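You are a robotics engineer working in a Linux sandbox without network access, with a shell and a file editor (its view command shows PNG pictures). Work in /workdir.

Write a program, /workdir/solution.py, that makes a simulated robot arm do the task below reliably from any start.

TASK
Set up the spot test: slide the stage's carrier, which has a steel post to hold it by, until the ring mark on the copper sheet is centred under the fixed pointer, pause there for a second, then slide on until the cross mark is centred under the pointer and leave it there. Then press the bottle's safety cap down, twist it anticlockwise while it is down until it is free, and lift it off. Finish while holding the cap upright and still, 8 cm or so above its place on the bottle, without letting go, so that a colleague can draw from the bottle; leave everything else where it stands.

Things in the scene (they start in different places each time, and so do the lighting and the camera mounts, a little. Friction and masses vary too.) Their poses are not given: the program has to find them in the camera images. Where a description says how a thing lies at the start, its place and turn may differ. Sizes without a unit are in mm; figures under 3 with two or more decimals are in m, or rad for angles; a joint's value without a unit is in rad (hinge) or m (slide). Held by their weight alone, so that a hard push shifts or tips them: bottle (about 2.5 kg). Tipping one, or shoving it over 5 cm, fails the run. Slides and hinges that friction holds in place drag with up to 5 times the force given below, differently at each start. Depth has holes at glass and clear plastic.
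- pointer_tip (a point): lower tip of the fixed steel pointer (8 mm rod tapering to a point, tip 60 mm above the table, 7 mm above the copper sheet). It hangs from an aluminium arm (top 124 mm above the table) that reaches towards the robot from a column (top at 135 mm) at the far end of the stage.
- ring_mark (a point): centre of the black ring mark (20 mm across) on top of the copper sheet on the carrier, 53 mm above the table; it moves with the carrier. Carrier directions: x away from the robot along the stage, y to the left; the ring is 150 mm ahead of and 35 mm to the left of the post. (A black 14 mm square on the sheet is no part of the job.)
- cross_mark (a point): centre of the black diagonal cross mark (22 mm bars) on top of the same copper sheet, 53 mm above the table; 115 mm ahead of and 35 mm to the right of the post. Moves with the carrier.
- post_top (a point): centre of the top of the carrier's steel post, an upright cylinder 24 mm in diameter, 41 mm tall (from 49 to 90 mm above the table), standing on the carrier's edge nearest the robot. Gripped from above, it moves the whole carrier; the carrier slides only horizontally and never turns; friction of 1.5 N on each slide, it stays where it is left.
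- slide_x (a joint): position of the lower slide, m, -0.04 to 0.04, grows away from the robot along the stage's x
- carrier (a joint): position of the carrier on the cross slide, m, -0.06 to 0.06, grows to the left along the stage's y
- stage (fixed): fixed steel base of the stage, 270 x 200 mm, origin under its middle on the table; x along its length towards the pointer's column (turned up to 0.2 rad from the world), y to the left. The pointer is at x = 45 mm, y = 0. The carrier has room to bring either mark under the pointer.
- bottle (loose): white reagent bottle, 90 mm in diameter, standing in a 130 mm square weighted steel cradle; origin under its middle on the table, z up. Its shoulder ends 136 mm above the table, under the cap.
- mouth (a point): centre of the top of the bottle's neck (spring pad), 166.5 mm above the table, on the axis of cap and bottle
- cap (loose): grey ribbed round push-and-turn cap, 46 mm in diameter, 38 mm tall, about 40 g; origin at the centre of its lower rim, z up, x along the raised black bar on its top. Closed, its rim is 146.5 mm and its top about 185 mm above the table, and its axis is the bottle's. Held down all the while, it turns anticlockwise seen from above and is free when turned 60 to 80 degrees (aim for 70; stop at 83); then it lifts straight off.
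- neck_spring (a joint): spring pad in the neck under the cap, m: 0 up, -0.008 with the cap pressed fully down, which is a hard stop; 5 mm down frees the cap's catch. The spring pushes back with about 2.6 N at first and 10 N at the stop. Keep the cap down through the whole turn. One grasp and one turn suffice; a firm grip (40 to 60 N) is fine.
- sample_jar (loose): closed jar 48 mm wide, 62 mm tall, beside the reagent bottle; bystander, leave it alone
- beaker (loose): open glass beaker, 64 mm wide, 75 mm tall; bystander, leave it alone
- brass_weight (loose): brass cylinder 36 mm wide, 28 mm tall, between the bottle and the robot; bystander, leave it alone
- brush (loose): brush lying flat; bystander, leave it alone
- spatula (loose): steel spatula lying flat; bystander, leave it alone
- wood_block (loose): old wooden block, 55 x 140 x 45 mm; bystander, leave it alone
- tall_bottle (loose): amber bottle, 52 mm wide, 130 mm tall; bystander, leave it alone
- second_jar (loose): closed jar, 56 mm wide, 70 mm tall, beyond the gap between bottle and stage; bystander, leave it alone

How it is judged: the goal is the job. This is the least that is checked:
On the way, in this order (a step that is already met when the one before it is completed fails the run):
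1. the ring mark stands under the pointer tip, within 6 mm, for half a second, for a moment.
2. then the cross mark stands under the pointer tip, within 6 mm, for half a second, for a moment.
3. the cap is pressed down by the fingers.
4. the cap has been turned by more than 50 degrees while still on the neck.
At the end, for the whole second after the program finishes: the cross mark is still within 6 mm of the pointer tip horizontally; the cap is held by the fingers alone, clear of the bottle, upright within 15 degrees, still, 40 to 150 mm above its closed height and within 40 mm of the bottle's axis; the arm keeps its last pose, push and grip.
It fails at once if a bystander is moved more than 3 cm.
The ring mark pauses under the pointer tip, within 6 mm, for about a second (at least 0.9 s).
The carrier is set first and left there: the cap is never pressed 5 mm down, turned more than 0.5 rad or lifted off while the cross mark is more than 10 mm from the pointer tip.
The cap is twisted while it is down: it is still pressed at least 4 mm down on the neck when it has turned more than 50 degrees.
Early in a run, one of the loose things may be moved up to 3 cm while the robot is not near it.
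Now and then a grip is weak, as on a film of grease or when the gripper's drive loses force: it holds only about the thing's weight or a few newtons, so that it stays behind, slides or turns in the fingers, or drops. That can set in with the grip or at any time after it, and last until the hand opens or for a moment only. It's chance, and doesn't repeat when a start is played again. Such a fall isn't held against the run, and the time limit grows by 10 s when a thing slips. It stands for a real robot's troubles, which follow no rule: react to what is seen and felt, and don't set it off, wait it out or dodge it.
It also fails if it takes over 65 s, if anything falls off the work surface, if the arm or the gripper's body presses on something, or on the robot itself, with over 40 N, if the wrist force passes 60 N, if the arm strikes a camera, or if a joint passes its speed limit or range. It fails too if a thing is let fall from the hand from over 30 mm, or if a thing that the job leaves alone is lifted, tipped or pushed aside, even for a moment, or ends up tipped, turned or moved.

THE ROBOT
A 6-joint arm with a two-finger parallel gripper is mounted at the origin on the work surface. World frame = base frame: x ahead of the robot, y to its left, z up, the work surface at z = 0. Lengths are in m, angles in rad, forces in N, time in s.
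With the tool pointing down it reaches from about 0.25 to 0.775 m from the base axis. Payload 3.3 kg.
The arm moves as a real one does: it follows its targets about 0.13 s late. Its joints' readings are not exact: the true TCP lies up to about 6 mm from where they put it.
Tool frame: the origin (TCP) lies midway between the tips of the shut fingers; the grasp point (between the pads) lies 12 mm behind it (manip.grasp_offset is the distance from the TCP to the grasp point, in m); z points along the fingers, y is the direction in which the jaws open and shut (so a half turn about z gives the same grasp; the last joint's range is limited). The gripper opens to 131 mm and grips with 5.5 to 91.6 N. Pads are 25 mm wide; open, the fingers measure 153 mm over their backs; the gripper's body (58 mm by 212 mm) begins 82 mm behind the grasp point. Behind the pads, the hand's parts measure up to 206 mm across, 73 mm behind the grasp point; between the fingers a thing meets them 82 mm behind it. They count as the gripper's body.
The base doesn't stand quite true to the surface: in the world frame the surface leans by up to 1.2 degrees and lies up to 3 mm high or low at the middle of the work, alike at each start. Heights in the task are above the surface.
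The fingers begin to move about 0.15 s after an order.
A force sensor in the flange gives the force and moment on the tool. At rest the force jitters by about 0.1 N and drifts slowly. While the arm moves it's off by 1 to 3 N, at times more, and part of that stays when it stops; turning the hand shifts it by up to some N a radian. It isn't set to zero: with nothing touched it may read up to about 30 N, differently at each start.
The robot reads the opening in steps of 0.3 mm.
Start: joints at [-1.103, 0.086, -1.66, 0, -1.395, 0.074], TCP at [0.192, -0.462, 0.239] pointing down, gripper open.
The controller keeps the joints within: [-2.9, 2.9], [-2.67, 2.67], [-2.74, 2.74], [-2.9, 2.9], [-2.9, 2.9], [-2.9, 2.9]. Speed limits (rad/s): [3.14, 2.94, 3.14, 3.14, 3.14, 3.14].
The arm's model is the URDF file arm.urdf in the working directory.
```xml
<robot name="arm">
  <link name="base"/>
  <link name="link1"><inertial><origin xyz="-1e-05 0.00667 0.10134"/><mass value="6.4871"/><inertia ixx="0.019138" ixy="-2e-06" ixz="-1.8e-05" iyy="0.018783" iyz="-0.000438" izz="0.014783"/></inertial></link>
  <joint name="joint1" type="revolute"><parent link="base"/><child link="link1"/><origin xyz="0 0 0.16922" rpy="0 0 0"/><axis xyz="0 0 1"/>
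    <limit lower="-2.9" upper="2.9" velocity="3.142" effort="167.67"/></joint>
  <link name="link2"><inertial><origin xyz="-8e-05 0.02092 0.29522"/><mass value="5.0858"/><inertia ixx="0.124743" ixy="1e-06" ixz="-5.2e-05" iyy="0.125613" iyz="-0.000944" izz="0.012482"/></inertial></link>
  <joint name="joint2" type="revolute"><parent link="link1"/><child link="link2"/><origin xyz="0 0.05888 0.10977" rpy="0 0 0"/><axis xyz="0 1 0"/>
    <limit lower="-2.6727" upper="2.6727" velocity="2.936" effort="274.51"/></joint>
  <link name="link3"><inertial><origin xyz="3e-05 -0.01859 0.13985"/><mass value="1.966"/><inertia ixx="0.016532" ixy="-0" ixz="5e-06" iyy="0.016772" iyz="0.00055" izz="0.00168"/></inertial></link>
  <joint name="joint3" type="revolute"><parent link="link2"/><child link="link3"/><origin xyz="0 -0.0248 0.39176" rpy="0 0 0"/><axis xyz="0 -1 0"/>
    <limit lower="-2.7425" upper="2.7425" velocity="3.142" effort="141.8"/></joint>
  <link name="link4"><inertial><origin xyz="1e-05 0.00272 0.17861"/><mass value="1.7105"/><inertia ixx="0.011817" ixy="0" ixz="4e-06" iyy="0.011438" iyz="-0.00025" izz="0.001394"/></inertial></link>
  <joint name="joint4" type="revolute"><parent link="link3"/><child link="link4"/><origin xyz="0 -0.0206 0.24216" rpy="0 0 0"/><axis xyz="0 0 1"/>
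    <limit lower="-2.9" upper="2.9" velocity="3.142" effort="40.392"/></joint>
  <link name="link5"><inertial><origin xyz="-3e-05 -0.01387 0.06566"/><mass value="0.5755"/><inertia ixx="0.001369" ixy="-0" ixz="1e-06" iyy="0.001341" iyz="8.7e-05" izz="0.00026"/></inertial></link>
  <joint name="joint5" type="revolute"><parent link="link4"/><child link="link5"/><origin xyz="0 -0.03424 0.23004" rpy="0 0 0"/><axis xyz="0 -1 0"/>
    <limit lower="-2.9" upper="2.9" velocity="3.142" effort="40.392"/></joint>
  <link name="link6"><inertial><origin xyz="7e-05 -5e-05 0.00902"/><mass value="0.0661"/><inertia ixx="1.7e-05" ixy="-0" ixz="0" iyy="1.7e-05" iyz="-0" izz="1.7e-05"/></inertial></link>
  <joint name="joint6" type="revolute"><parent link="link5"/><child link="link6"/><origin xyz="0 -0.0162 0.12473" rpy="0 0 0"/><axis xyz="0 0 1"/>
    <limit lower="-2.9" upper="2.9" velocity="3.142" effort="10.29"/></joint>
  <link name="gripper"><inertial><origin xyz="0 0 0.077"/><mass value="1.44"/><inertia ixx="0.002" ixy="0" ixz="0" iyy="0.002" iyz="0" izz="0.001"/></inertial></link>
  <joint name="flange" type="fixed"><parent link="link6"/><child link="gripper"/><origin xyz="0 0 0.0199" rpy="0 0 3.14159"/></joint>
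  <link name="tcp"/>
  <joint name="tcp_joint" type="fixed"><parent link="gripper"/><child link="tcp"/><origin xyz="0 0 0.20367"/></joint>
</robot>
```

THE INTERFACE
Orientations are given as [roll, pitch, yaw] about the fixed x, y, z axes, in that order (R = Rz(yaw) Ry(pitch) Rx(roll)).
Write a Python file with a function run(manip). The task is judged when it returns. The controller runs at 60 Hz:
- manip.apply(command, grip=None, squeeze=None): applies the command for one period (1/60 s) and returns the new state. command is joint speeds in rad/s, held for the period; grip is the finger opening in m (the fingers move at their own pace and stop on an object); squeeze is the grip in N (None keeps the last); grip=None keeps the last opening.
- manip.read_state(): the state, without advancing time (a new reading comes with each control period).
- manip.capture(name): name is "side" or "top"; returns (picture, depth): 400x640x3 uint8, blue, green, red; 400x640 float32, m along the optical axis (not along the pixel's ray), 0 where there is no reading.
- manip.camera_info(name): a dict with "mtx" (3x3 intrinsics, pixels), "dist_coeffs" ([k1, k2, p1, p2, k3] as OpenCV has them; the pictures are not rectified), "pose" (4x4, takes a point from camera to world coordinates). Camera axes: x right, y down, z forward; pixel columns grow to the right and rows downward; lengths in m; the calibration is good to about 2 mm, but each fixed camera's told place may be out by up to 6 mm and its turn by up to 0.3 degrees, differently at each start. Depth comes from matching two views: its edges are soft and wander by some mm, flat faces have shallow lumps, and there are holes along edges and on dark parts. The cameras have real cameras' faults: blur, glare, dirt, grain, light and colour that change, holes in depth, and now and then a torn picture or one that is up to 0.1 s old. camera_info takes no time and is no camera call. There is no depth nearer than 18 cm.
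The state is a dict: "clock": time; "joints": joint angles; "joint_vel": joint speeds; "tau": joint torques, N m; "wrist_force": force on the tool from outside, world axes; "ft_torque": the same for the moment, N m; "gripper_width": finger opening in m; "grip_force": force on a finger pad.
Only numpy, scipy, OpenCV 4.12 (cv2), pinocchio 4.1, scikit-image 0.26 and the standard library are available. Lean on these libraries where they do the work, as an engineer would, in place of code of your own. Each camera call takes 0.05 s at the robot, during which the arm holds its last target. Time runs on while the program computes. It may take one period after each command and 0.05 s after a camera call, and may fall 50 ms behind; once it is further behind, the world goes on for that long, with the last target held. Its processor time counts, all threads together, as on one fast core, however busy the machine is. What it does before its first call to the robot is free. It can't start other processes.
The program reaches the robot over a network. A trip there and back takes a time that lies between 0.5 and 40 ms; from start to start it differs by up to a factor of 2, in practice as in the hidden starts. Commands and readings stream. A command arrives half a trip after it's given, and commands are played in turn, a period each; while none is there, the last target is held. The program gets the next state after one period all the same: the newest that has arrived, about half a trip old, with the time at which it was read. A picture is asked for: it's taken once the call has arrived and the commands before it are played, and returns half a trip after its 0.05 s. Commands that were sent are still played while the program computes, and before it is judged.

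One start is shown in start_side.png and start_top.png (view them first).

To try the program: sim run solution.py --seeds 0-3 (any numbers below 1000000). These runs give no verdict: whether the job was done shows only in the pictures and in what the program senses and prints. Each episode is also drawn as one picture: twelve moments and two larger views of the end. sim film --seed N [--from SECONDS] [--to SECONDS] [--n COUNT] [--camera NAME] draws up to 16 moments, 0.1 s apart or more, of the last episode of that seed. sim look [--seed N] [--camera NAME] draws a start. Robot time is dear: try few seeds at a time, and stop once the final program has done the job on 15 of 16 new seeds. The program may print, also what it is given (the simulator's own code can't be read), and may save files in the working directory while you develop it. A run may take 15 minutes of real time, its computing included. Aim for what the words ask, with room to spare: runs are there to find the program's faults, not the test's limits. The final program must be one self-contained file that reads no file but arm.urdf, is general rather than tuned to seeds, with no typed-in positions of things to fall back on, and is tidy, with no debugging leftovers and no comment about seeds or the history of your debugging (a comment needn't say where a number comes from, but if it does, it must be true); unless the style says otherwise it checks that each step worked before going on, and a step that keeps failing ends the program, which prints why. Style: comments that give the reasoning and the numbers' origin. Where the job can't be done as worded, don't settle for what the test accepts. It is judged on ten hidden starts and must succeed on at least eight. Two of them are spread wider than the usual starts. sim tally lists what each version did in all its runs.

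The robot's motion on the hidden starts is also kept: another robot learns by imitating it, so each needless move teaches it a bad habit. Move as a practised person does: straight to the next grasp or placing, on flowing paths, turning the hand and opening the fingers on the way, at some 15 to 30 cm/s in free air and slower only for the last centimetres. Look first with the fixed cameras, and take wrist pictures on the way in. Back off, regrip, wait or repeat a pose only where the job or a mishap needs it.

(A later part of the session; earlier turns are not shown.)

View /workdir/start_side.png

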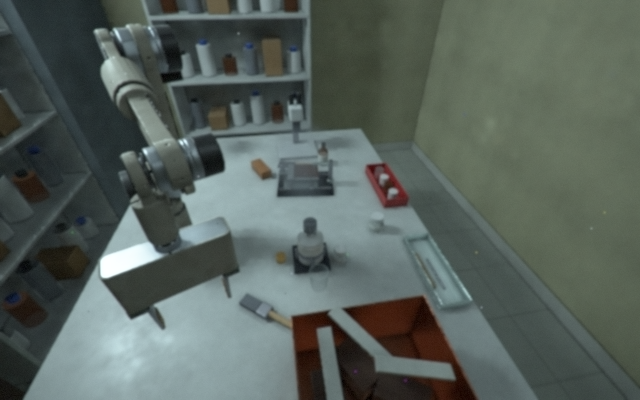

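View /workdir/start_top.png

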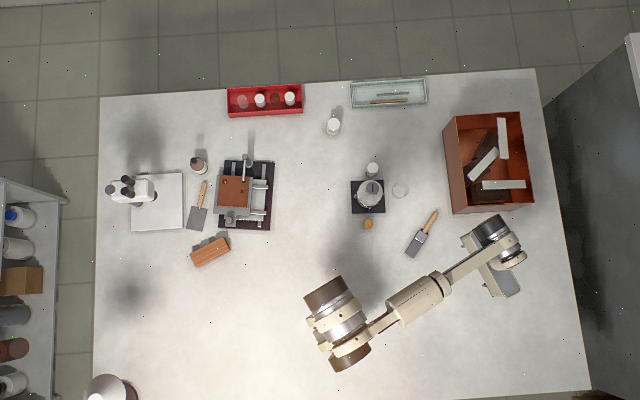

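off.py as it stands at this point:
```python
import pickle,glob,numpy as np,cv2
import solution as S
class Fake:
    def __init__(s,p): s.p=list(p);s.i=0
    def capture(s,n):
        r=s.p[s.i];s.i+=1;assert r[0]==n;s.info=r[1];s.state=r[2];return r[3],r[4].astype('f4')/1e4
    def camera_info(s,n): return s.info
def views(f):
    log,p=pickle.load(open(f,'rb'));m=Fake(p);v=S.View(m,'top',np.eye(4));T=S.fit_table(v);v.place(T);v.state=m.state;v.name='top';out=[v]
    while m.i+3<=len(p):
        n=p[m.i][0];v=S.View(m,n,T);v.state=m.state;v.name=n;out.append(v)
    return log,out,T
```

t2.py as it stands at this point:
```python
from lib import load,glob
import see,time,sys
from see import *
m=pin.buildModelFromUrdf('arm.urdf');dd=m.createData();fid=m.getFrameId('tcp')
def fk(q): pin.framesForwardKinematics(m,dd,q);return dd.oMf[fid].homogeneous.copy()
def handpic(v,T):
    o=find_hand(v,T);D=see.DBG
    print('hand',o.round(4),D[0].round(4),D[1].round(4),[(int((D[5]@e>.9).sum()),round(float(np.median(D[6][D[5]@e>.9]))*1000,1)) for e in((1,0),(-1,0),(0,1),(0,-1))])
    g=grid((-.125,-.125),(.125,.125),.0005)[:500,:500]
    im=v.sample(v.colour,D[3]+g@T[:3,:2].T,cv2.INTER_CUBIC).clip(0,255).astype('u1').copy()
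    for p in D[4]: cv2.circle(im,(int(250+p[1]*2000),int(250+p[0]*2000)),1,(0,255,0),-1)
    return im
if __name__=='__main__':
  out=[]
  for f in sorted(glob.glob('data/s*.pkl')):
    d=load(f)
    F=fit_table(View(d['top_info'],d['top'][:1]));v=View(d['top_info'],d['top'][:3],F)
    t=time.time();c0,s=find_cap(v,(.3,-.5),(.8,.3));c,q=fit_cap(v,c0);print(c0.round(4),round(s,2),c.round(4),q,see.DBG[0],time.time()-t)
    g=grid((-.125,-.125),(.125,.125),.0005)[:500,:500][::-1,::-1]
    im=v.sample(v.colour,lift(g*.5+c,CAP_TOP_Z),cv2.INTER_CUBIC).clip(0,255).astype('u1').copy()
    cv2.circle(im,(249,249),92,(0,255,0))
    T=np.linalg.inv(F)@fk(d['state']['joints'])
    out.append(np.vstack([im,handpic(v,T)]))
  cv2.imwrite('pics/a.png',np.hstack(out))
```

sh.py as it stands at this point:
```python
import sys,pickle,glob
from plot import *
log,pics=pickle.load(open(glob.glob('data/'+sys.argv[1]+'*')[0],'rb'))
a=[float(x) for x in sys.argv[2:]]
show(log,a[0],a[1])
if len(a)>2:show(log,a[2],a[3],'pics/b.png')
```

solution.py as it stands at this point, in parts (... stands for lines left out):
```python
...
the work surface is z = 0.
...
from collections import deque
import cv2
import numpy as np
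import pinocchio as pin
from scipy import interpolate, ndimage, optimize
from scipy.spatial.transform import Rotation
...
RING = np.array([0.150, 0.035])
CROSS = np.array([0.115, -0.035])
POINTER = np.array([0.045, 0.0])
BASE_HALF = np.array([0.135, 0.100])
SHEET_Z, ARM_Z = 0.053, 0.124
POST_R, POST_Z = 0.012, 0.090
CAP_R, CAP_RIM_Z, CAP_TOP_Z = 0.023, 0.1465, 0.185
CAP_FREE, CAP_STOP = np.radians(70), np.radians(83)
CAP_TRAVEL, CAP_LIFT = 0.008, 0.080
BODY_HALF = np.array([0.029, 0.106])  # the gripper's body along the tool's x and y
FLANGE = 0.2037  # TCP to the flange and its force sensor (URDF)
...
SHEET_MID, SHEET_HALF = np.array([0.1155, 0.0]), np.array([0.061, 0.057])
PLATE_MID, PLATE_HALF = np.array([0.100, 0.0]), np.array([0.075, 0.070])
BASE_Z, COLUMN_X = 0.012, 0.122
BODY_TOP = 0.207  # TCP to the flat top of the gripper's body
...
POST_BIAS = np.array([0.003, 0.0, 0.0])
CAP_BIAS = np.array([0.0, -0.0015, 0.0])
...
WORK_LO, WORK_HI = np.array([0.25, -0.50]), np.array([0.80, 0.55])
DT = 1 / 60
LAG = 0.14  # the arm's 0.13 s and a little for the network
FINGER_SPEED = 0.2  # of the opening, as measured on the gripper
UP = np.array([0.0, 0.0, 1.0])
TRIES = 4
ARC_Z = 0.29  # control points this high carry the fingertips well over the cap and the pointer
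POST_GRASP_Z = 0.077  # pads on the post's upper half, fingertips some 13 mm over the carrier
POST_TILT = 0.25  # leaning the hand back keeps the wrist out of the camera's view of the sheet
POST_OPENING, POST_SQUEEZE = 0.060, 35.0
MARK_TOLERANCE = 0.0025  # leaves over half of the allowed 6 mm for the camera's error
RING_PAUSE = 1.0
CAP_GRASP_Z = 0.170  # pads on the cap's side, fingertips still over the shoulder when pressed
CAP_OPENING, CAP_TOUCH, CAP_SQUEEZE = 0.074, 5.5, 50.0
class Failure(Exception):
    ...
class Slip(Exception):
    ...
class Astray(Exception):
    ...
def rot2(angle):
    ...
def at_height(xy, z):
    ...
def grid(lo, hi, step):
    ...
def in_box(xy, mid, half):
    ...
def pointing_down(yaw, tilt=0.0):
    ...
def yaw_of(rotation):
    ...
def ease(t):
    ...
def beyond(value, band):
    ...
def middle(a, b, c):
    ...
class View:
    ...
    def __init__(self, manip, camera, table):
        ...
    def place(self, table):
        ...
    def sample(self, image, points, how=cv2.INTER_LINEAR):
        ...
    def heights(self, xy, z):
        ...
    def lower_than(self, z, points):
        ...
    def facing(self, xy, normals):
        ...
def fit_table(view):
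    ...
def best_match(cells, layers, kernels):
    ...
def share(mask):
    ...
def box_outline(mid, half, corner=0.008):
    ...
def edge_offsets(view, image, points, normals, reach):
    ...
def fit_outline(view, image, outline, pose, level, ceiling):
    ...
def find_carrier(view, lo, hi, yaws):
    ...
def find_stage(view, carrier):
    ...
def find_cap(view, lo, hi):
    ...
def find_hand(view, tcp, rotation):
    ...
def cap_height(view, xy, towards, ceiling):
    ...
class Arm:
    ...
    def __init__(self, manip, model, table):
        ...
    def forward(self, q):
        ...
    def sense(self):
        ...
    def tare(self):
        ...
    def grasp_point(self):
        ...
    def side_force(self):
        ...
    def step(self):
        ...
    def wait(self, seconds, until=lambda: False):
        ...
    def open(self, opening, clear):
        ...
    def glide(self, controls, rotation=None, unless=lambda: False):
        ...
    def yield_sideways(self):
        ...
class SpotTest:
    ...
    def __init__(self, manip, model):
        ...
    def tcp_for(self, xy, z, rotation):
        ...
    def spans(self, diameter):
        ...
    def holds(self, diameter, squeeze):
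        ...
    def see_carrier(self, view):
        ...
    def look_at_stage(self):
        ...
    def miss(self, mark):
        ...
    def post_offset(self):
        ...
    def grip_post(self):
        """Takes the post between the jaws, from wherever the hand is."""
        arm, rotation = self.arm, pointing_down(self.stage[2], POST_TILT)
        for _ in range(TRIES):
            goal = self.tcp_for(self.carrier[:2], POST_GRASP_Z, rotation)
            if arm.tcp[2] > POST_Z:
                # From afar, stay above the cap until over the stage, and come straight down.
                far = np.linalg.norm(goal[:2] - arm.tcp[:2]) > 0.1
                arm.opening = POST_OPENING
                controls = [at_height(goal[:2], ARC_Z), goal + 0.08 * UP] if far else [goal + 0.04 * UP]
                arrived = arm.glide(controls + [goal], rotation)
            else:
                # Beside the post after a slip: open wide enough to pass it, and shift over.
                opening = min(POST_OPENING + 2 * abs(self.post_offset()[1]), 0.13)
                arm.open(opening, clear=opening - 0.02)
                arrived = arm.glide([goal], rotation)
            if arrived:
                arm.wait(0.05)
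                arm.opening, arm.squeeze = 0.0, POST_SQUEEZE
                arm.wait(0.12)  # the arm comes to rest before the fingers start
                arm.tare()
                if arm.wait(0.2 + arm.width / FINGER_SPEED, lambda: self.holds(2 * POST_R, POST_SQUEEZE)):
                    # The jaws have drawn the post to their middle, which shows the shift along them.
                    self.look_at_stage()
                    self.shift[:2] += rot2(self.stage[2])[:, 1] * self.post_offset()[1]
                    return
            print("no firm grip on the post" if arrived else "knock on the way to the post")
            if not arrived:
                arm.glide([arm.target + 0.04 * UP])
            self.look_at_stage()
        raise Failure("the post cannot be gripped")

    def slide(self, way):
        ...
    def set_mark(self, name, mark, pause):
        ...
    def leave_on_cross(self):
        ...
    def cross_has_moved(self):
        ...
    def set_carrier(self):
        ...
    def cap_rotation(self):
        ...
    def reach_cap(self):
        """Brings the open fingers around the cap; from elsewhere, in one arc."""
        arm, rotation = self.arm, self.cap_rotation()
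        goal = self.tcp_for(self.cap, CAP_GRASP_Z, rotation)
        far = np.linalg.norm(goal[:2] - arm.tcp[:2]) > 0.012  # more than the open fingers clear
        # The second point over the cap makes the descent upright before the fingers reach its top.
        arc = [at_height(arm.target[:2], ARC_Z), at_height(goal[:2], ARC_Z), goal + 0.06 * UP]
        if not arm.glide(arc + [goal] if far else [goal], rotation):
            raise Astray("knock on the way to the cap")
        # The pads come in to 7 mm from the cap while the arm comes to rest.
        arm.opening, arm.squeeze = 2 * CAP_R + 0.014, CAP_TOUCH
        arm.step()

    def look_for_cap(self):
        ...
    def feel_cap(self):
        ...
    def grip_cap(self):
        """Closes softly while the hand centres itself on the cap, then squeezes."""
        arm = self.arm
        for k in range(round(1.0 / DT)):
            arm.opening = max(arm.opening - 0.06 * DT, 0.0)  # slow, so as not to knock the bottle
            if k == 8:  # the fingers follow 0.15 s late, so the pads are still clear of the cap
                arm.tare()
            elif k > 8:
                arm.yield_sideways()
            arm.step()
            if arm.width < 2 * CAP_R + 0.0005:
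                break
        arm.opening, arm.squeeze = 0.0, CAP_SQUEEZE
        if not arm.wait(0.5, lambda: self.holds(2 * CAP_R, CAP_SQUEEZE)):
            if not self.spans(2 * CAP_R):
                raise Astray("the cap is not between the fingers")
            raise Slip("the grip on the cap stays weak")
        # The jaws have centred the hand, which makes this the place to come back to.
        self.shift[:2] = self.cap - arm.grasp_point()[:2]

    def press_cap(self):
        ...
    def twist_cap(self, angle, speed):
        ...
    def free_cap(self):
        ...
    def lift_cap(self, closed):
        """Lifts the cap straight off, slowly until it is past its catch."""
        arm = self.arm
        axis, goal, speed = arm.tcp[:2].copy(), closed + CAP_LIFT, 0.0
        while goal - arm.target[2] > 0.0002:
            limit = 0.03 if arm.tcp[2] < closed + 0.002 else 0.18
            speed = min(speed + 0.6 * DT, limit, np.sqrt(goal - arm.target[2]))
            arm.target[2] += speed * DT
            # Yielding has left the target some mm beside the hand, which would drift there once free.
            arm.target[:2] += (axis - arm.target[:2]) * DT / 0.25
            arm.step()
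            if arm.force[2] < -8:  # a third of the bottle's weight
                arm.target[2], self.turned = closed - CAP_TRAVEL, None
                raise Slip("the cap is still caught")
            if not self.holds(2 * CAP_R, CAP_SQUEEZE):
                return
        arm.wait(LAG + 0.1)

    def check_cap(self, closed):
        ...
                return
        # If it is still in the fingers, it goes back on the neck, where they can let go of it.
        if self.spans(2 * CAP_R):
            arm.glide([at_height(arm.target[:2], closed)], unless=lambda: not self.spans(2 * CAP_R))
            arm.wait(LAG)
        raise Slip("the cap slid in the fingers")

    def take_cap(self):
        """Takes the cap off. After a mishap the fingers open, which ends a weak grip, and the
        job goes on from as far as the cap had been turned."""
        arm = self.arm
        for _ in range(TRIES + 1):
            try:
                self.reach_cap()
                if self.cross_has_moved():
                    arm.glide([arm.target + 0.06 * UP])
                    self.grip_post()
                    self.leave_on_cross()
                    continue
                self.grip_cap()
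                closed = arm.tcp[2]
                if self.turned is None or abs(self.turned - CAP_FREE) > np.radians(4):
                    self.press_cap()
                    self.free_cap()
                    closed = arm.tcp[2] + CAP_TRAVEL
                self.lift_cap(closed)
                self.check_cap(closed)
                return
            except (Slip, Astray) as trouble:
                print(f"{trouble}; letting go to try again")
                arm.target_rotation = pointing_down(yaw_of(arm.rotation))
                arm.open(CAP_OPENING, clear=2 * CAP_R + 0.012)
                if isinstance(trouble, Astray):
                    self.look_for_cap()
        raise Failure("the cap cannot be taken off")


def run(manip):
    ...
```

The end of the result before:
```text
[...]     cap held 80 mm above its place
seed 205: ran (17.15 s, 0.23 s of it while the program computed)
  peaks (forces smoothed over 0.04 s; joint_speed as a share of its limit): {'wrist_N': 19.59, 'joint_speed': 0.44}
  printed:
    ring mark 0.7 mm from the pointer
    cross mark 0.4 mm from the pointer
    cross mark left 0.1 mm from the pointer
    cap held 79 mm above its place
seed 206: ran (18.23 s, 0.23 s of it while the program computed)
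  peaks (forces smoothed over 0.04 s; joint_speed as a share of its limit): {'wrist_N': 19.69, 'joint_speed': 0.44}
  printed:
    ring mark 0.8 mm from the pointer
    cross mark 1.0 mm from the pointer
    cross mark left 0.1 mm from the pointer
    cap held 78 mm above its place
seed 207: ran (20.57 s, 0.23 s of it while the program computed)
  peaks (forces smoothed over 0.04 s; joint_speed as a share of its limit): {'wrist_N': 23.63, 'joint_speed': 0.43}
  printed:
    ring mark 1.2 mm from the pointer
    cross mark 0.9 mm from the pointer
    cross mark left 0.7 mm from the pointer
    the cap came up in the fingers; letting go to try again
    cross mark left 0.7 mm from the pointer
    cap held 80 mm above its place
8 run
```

```bash
cd /workdir; sim film --seed 201 --from 12.4 --to 18 --n 12 --camera side; cp pics/part_*_201.png pics/p201.png; sim film --seed 207 --from 12.5 --to 18 --n 12 --camera side; cat solution.py harness.py > dev.py; sim run dev.py --seeds 201,207 | grep -vE "drawn|look_at|slide "
```

```text
picture: /workdir/pics/part_2_201.png
picture: /workdir/pics/part_3_207.png
seed 201: ran (17.61 s, 0.23 s of it while the program computed)
  peaks (forces smoothed over 0.04 s; joint_speed as a share of its limit): {'wrist_N': 32.06, 'joint_speed': 0.43}
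  printed:
    t0 0.56 stage [0.612 0.092 0.244] car [0.533 0.091 0.246] cap [ 0.4508 -0.1881] shift [-1.5  5.6 -0.7]
    ring mark 0.3 mm from the pointer
    cross mark 0.4 mm from the pointer
    cross mark left 0.3 mm from the pointer
     11.91 grip_cap None contact w 45.7 side [ 0.1 -0.2  0. ] Fz 0.5
     12.69 press_cap None cap-hand [-0.   0.1  7.4] F [-2.2  0.9 12.7] side [-2.5  1.6] Mz -0.00
     14.46 twist_cap None turned 70 Fz 14.2 30.4 side max 14.2 Mz -0.16 xy [-0.8  1.1 -0. ]
     15.94 lift_cap None
    cap held 80 mm above its place
    bottle moved mm [-0.6  0.3]
    data/r025_6368.pkl cap [ 0.4505 -0.1878]
seed 207: ran (21.97 s, 0.23 s of it while the program computed)
  peaks (forces smoothed over 0.04 s; joint_speed as a share of its limit): {'wrist_N': 30.59, 'joint_speed': 0.44}
  printed:
    t0 0.57 stage [ 0.575  0.309 -0.125] car [ 0.465  0.308 -0.126] cap [ 0.522  -0.1372] shift [-6.3 -0.5  1.4]
    ring mark 1.0 mm from the pointer
    cross mark 0.7 mm from the pointer
    cross mark left 0.5 mm from the pointer
     12.71 grip_cap None contact w 45.7 side [0.1 0.1 0. ] Fz 0.2
     13.51 press_cap None cap-hand [-0.1  0.   7.4] F [-2.9  0.9 13.4] side [-2.6  1. ] Mz -0.00
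     15.28 twist_cap None turned 70 Fz 14.2 30.6 side max 11.6 Mz -0.11 xy [-0.5  0.7 -0. ]
     16.77 lift_cap None
    the cap slid in the fingers; letting go to try again
    cross mark left 0.6 mm from the pointer
     19.13 grip_cap None contact w 66.3 side [ 4.5 -0.4 -0. ] Fz -2.5
     20.30 lift_cap None
    cap held 80 mm above its place
    bottle moved mm [-1.5  2.6]
    data/r026_7225.pkl cap [ 0.5221 -0.1372]
2 run
```

```bash
cd /workdir; python3 sh.py r026 15 22; cat > t11.py <<'E'
from off import *
import sys
log,vs,T=views(glob.glob('data/'+sys.argv[1]+'*')[0]);out=[]
from t2 import fk
for v in vs:
    if v.name!='side':continue
    H=np.linalg.inv(T)@fk(v.state['joints']);tcp=H[:3,3];R=H[:3,:3]
    P=v.points.reshape(-1,3);Q=(P-tcp)@R;k=(abs(Q[:,0])<.07)&(abs(Q[:,1])<.015)&(P[:,2]>.1)&(P[:,2]<.35)
    im=np.full((750,400,3),255,'u1')
    for q,p in zip(Q[k],P[k]):cv2.circle(im,(int(200+q[0]*3000),int((.35-p[2])*3000)),2,(0,0,255),-1)
    for z in np.arange(.1,.35,.02): cv2.putText(im,'%.2f'%z,(0,int((.35-z)*3000)),0,.4,0)
    c=(tcp-v.pose[:3,3])@v.pose[:3,:3]@v.mtx.T;u=(c[:2]/c[2]).astype(int)
    out.append(np.hstack([im,cv2.resize(v.colour[u[1]-35:u[1]+45,u[0]-40:u[0]+40],(750,750),interpolation=2).clip(0,255).astype('u1')]));print(v.state['clock'],tcp)
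cv2.imwrite('pics/b.png',np.vstack(out))
E
python3 t11.py r026; sim film --seed 207 --from 16.2 --to 19.4 --n 16 --camera side; sim tally | tail -3
```

View /workdir/pics/a.png

View /workdir/pics/b.png

View /workdir/pics/part_4_207.png

```text
20.475 [ 0.52725294 -0.13674972  0.23619481]
picture: /workdir/pics/part_4_207.png
version 11, dev.py: 4 runs, on seeds 20-23; peak wrist force 24 N, highest fall 0 mm, largest shift of a thing to be left alone 0 mm
version 12, solution.py as it stands: 8 runs, on seeds 200-207; peak wrist force 31 N, highest fall 0 mm, largest shift of a thing to be left alone 0 mm
version 13, dev.py: 2 runs, on seeds 201,207; peak wrist force 32 N, highest fall 4 mm, largest shift of a thing to be left alone 0 mm
```

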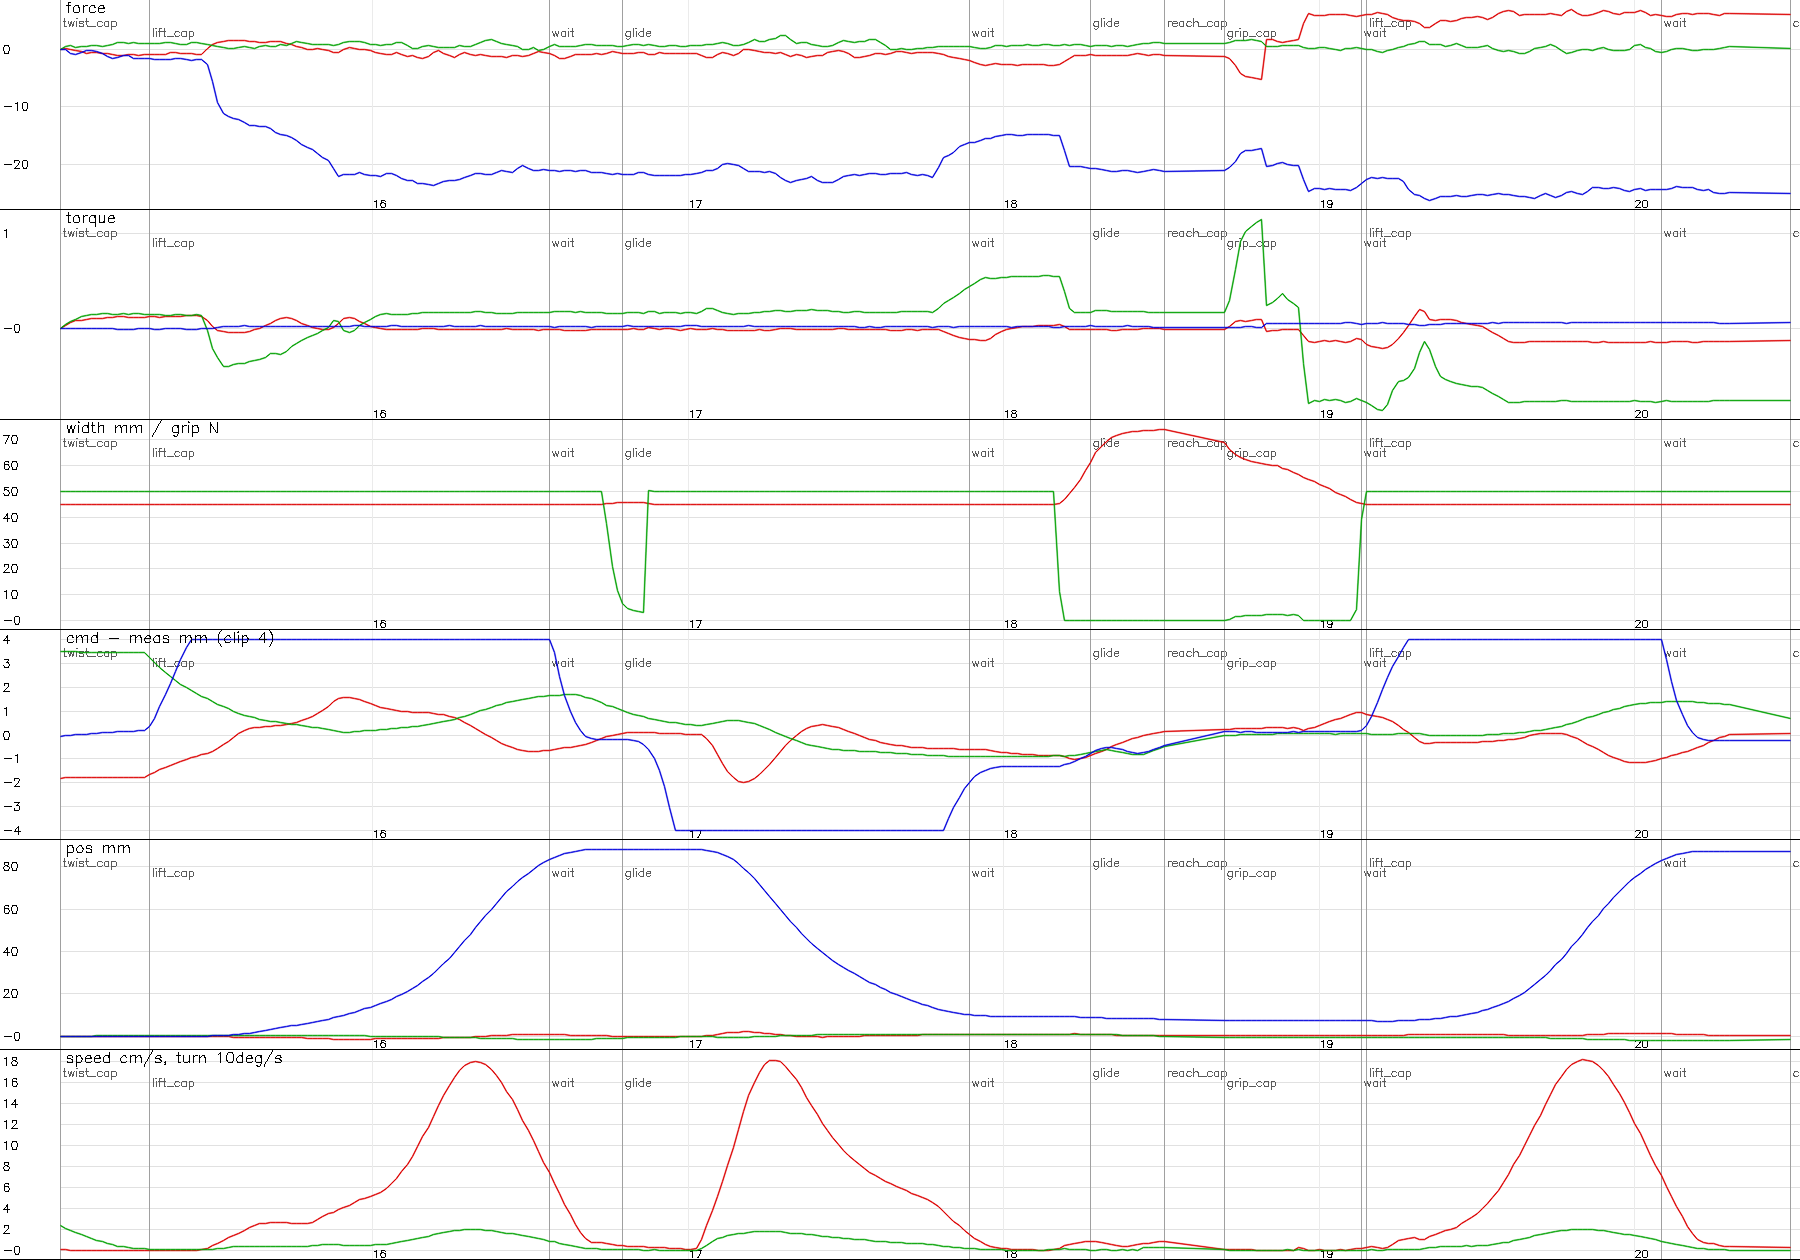

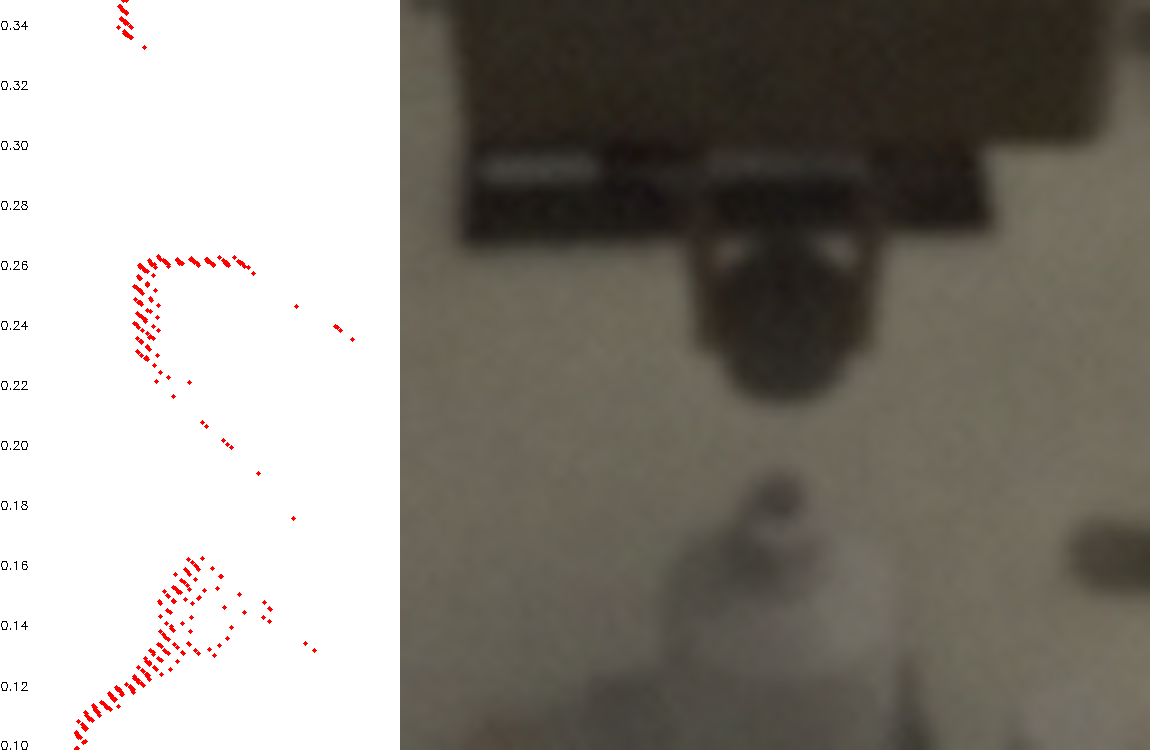

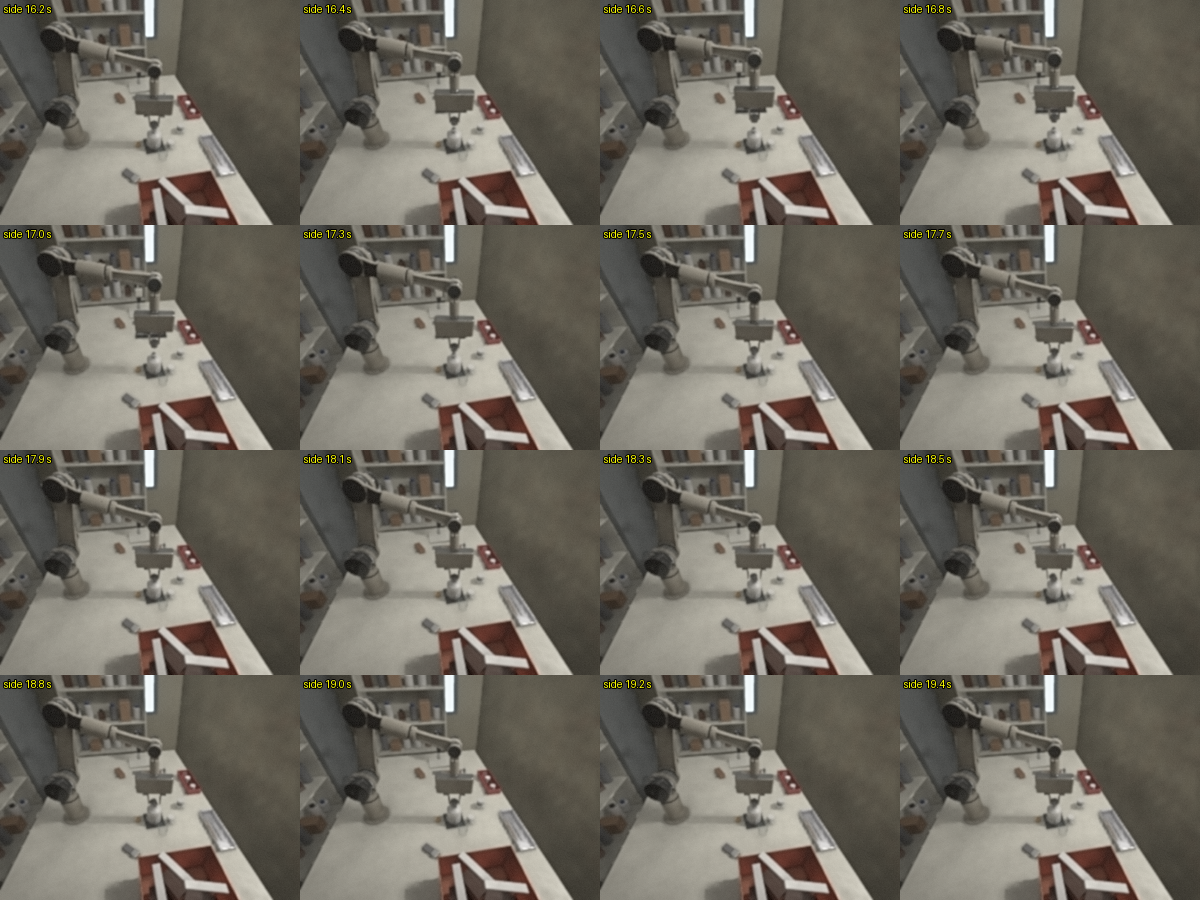

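```bash
cd /workdir; python3 - <<'E'
s=open('solution.py').read()
def rep(a,b):
    global s
    assert s.count(a)==1,a
    s=s.replace(a,b)
rep('''        # The pads come in to 7 mm''','''        arm.tare()
        # The pads come in to 7 mm''')
rep('''            if k == 8:  # the fingers follow 0.15 s late, so the pads are still clear of the cap
                arm.tare()
''','''            if k == 8 and arm.state["grip_force"] < 0.3:  # at rest now, with the pads still clear
                arm.tare()
''')
rep("        arm.wait(LAG + 0.1)\n","        arm.wait(LAG + 0.1, lambda: not self.holds(2 * CAP_R, CAP_SQUEEZE))\n")
rep('''                arm.target_rotation = pointing_down(yaw_of(arm.rotation))
                arm.open(CAP_OPENING, clear=2 * CAP_R + 0.012)
''','''                self.let_go_of_cap()
''')
rep('''    def take_cap(self):
''','''    def let_go_of_cap(self):
        """Stops turning and eases off first, or the spring would throw a free cap off the neck."""
        arm = self.arm
        arm.target_rotation = pointing_down(yaw_of(arm.rotation))
        for _ in range(round(1.0 / DT)):
            if arm.force[2] < 3 or not self.spans(2 * CAP_R):  # the spring starts at 2.6 N
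                break
            arm.target[2] += 0.015 * DT
            arm.step()
        arm.open(CAP_OPENING, clear=2 * CAP_R + 0.012)

    def take_cap(self):
''')
open('solution.py','w').write(s)
E
cat > blip.py <<'E'

# Reports a short loss of grip force near the end of the twist and again at the top of the lift.
_B=dict(n=0,t=None)
def FAULT(m,job,v,g,q):
    st=dict(m.apply(v,g,q));A=job.arm
    if _B['t'] is None and ((_B['n']==0 and (job.turned or 0)>1.18) or (_B['n']==1 and A.tcp[2]>.225 and q==50 and g==0)):
        _B['t']=A.clock;_B['n']+=1;print('  blip',A.clock)
    if _B['t'] is not None:
        st['grip_force']=3.
        if A.clock>_B['t']+.15:_B['t']=None
    return st
E
cat solution.py harness.py blip.py > f1.py; sim run f1.py --seeds 24,25 | grep -vE "drawn|look_at|slide "; sim tally | tail -2
```

```text
seed 24: ran (24.11 s, 0.29 s of it while the program computed)
  peaks (forces smoothed over 0.04 s; joint_speed as a share of its limit): {'wrist_N': 16.93, 'joint_speed': 0.44}
  printed:
    t0 0.57 stage [ 0.53   0.28  -0.037] car [ 0.446  0.307 -0.04 ] cap [ 0.6517 -0.1736] shift [-3.8  7.7 -4.7]
    ring mark 0.3 mm from the pointer
    cross mark 0.7 mm from the pointer
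    cross mark left 0.4 mm from the pointer
     13.22 grip_cap None contact w 49.7 side [0.1 6.3 0. ] Fz 3.1
     14.11 press_cap None cap-hand [ 0.  -0.1  6.9] F [-0.3  2.9 12.8] side [0.  3.2] Mz 0.02
      blip 15.6417
    the grip on the cap gave way; letting go to try again
    cross mark left 0.4 mm from the pointer
     17.95 grip_cap None contact w 45.7 side [ 0.2 -0.   0. ] Fz 0.6
      blip 18.8
     18.82 lift_cap None
    the cap slid in the fingers; letting go to try again
    cross mark left 0.5 mm from the pointer
     21.16 grip_cap None contact w 45.7 side [0.1 0.  0. ] Fz -0.0
     22.38 lift_cap None
    cap held 79 mm above its place
    bottle moved mm [-0.3  2.6]
    data/r027_6107.pkl cap [ 0.6518 -0.1737]
seed 25: ran (27.52 s, 0.29 s of it while the program computed)
  peaks (forces smoothed over 0.04 s; joint_speed as a share of its limit): {'wrist_N': 19.8, 'joint_speed': 0.44}
  printed:
    t0 0.55 stage [ 0.627  0.244 -0.265] car [ 0.505  0.271 -0.263] cap [ 0.6256 -0.2817] shift [-3.9  0.1 -5.1]
    ring mark 0.4 mm from the pointer
    cross mark 0.9 mm from the pointer
    cross mark left 0.6 mm from the pointer
     13.10 grip_cap None contact w 45.7 side [ 0.3 -0.2  0. ] Fz 0.6
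     13.97 press_cap None cap-hand [-0.1  0.   7.3] F [-3.4  1.4 13.5] side [-2.6  1.3] Mz -0.00
      blip 15.4833
    the grip on the cap gave way; letting go to try again
    cross mark left 0.7 mm from the pointer
     17.76 grip_cap None contact w 45.7 side [ 0.3 -0.2  0. ] Fz 0.8
     17.96 lift_cap None
    the cap slid in the fingers; letting go to try again
    cross mark left 0.6 mm from the pointer
     19.56 grip_cap None contact w 45.7 side [ 0.1 -0.   0. ] Fz 0.1
      blip 20.4417
     20.46 lift_cap None
    the cap slid in the fingers; letting go to try again
    cross mark left 0.7 mm from the pointer
     22.77 grip_cap None contact w 45.7 side [ 0.1 -0.1  0. ] Fz 0.5
     22.99 lift_cap None
    the cap slid in the fingers; letting go to try again
    cross mark left 0.6 mm from the pointer
     24.57 grip_cap None contact w 45.7 side [ 0.1 -0.   0. ] Fz 0.3
     25.81 lift_cap None
    cap held 80 mm above its place
    bottle moved mm [-0.8 -0.6]
    data/r028_7441.pkl cap [ 0.6256 -0.2816]
2 run
version 14, f1.py: 2 runs, on seeds 24-25; peak wrist force 20 N, highest fall 0 mm, largest shift of a thing to be left alone 0 mm
The program as it stands hasn't run.
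```

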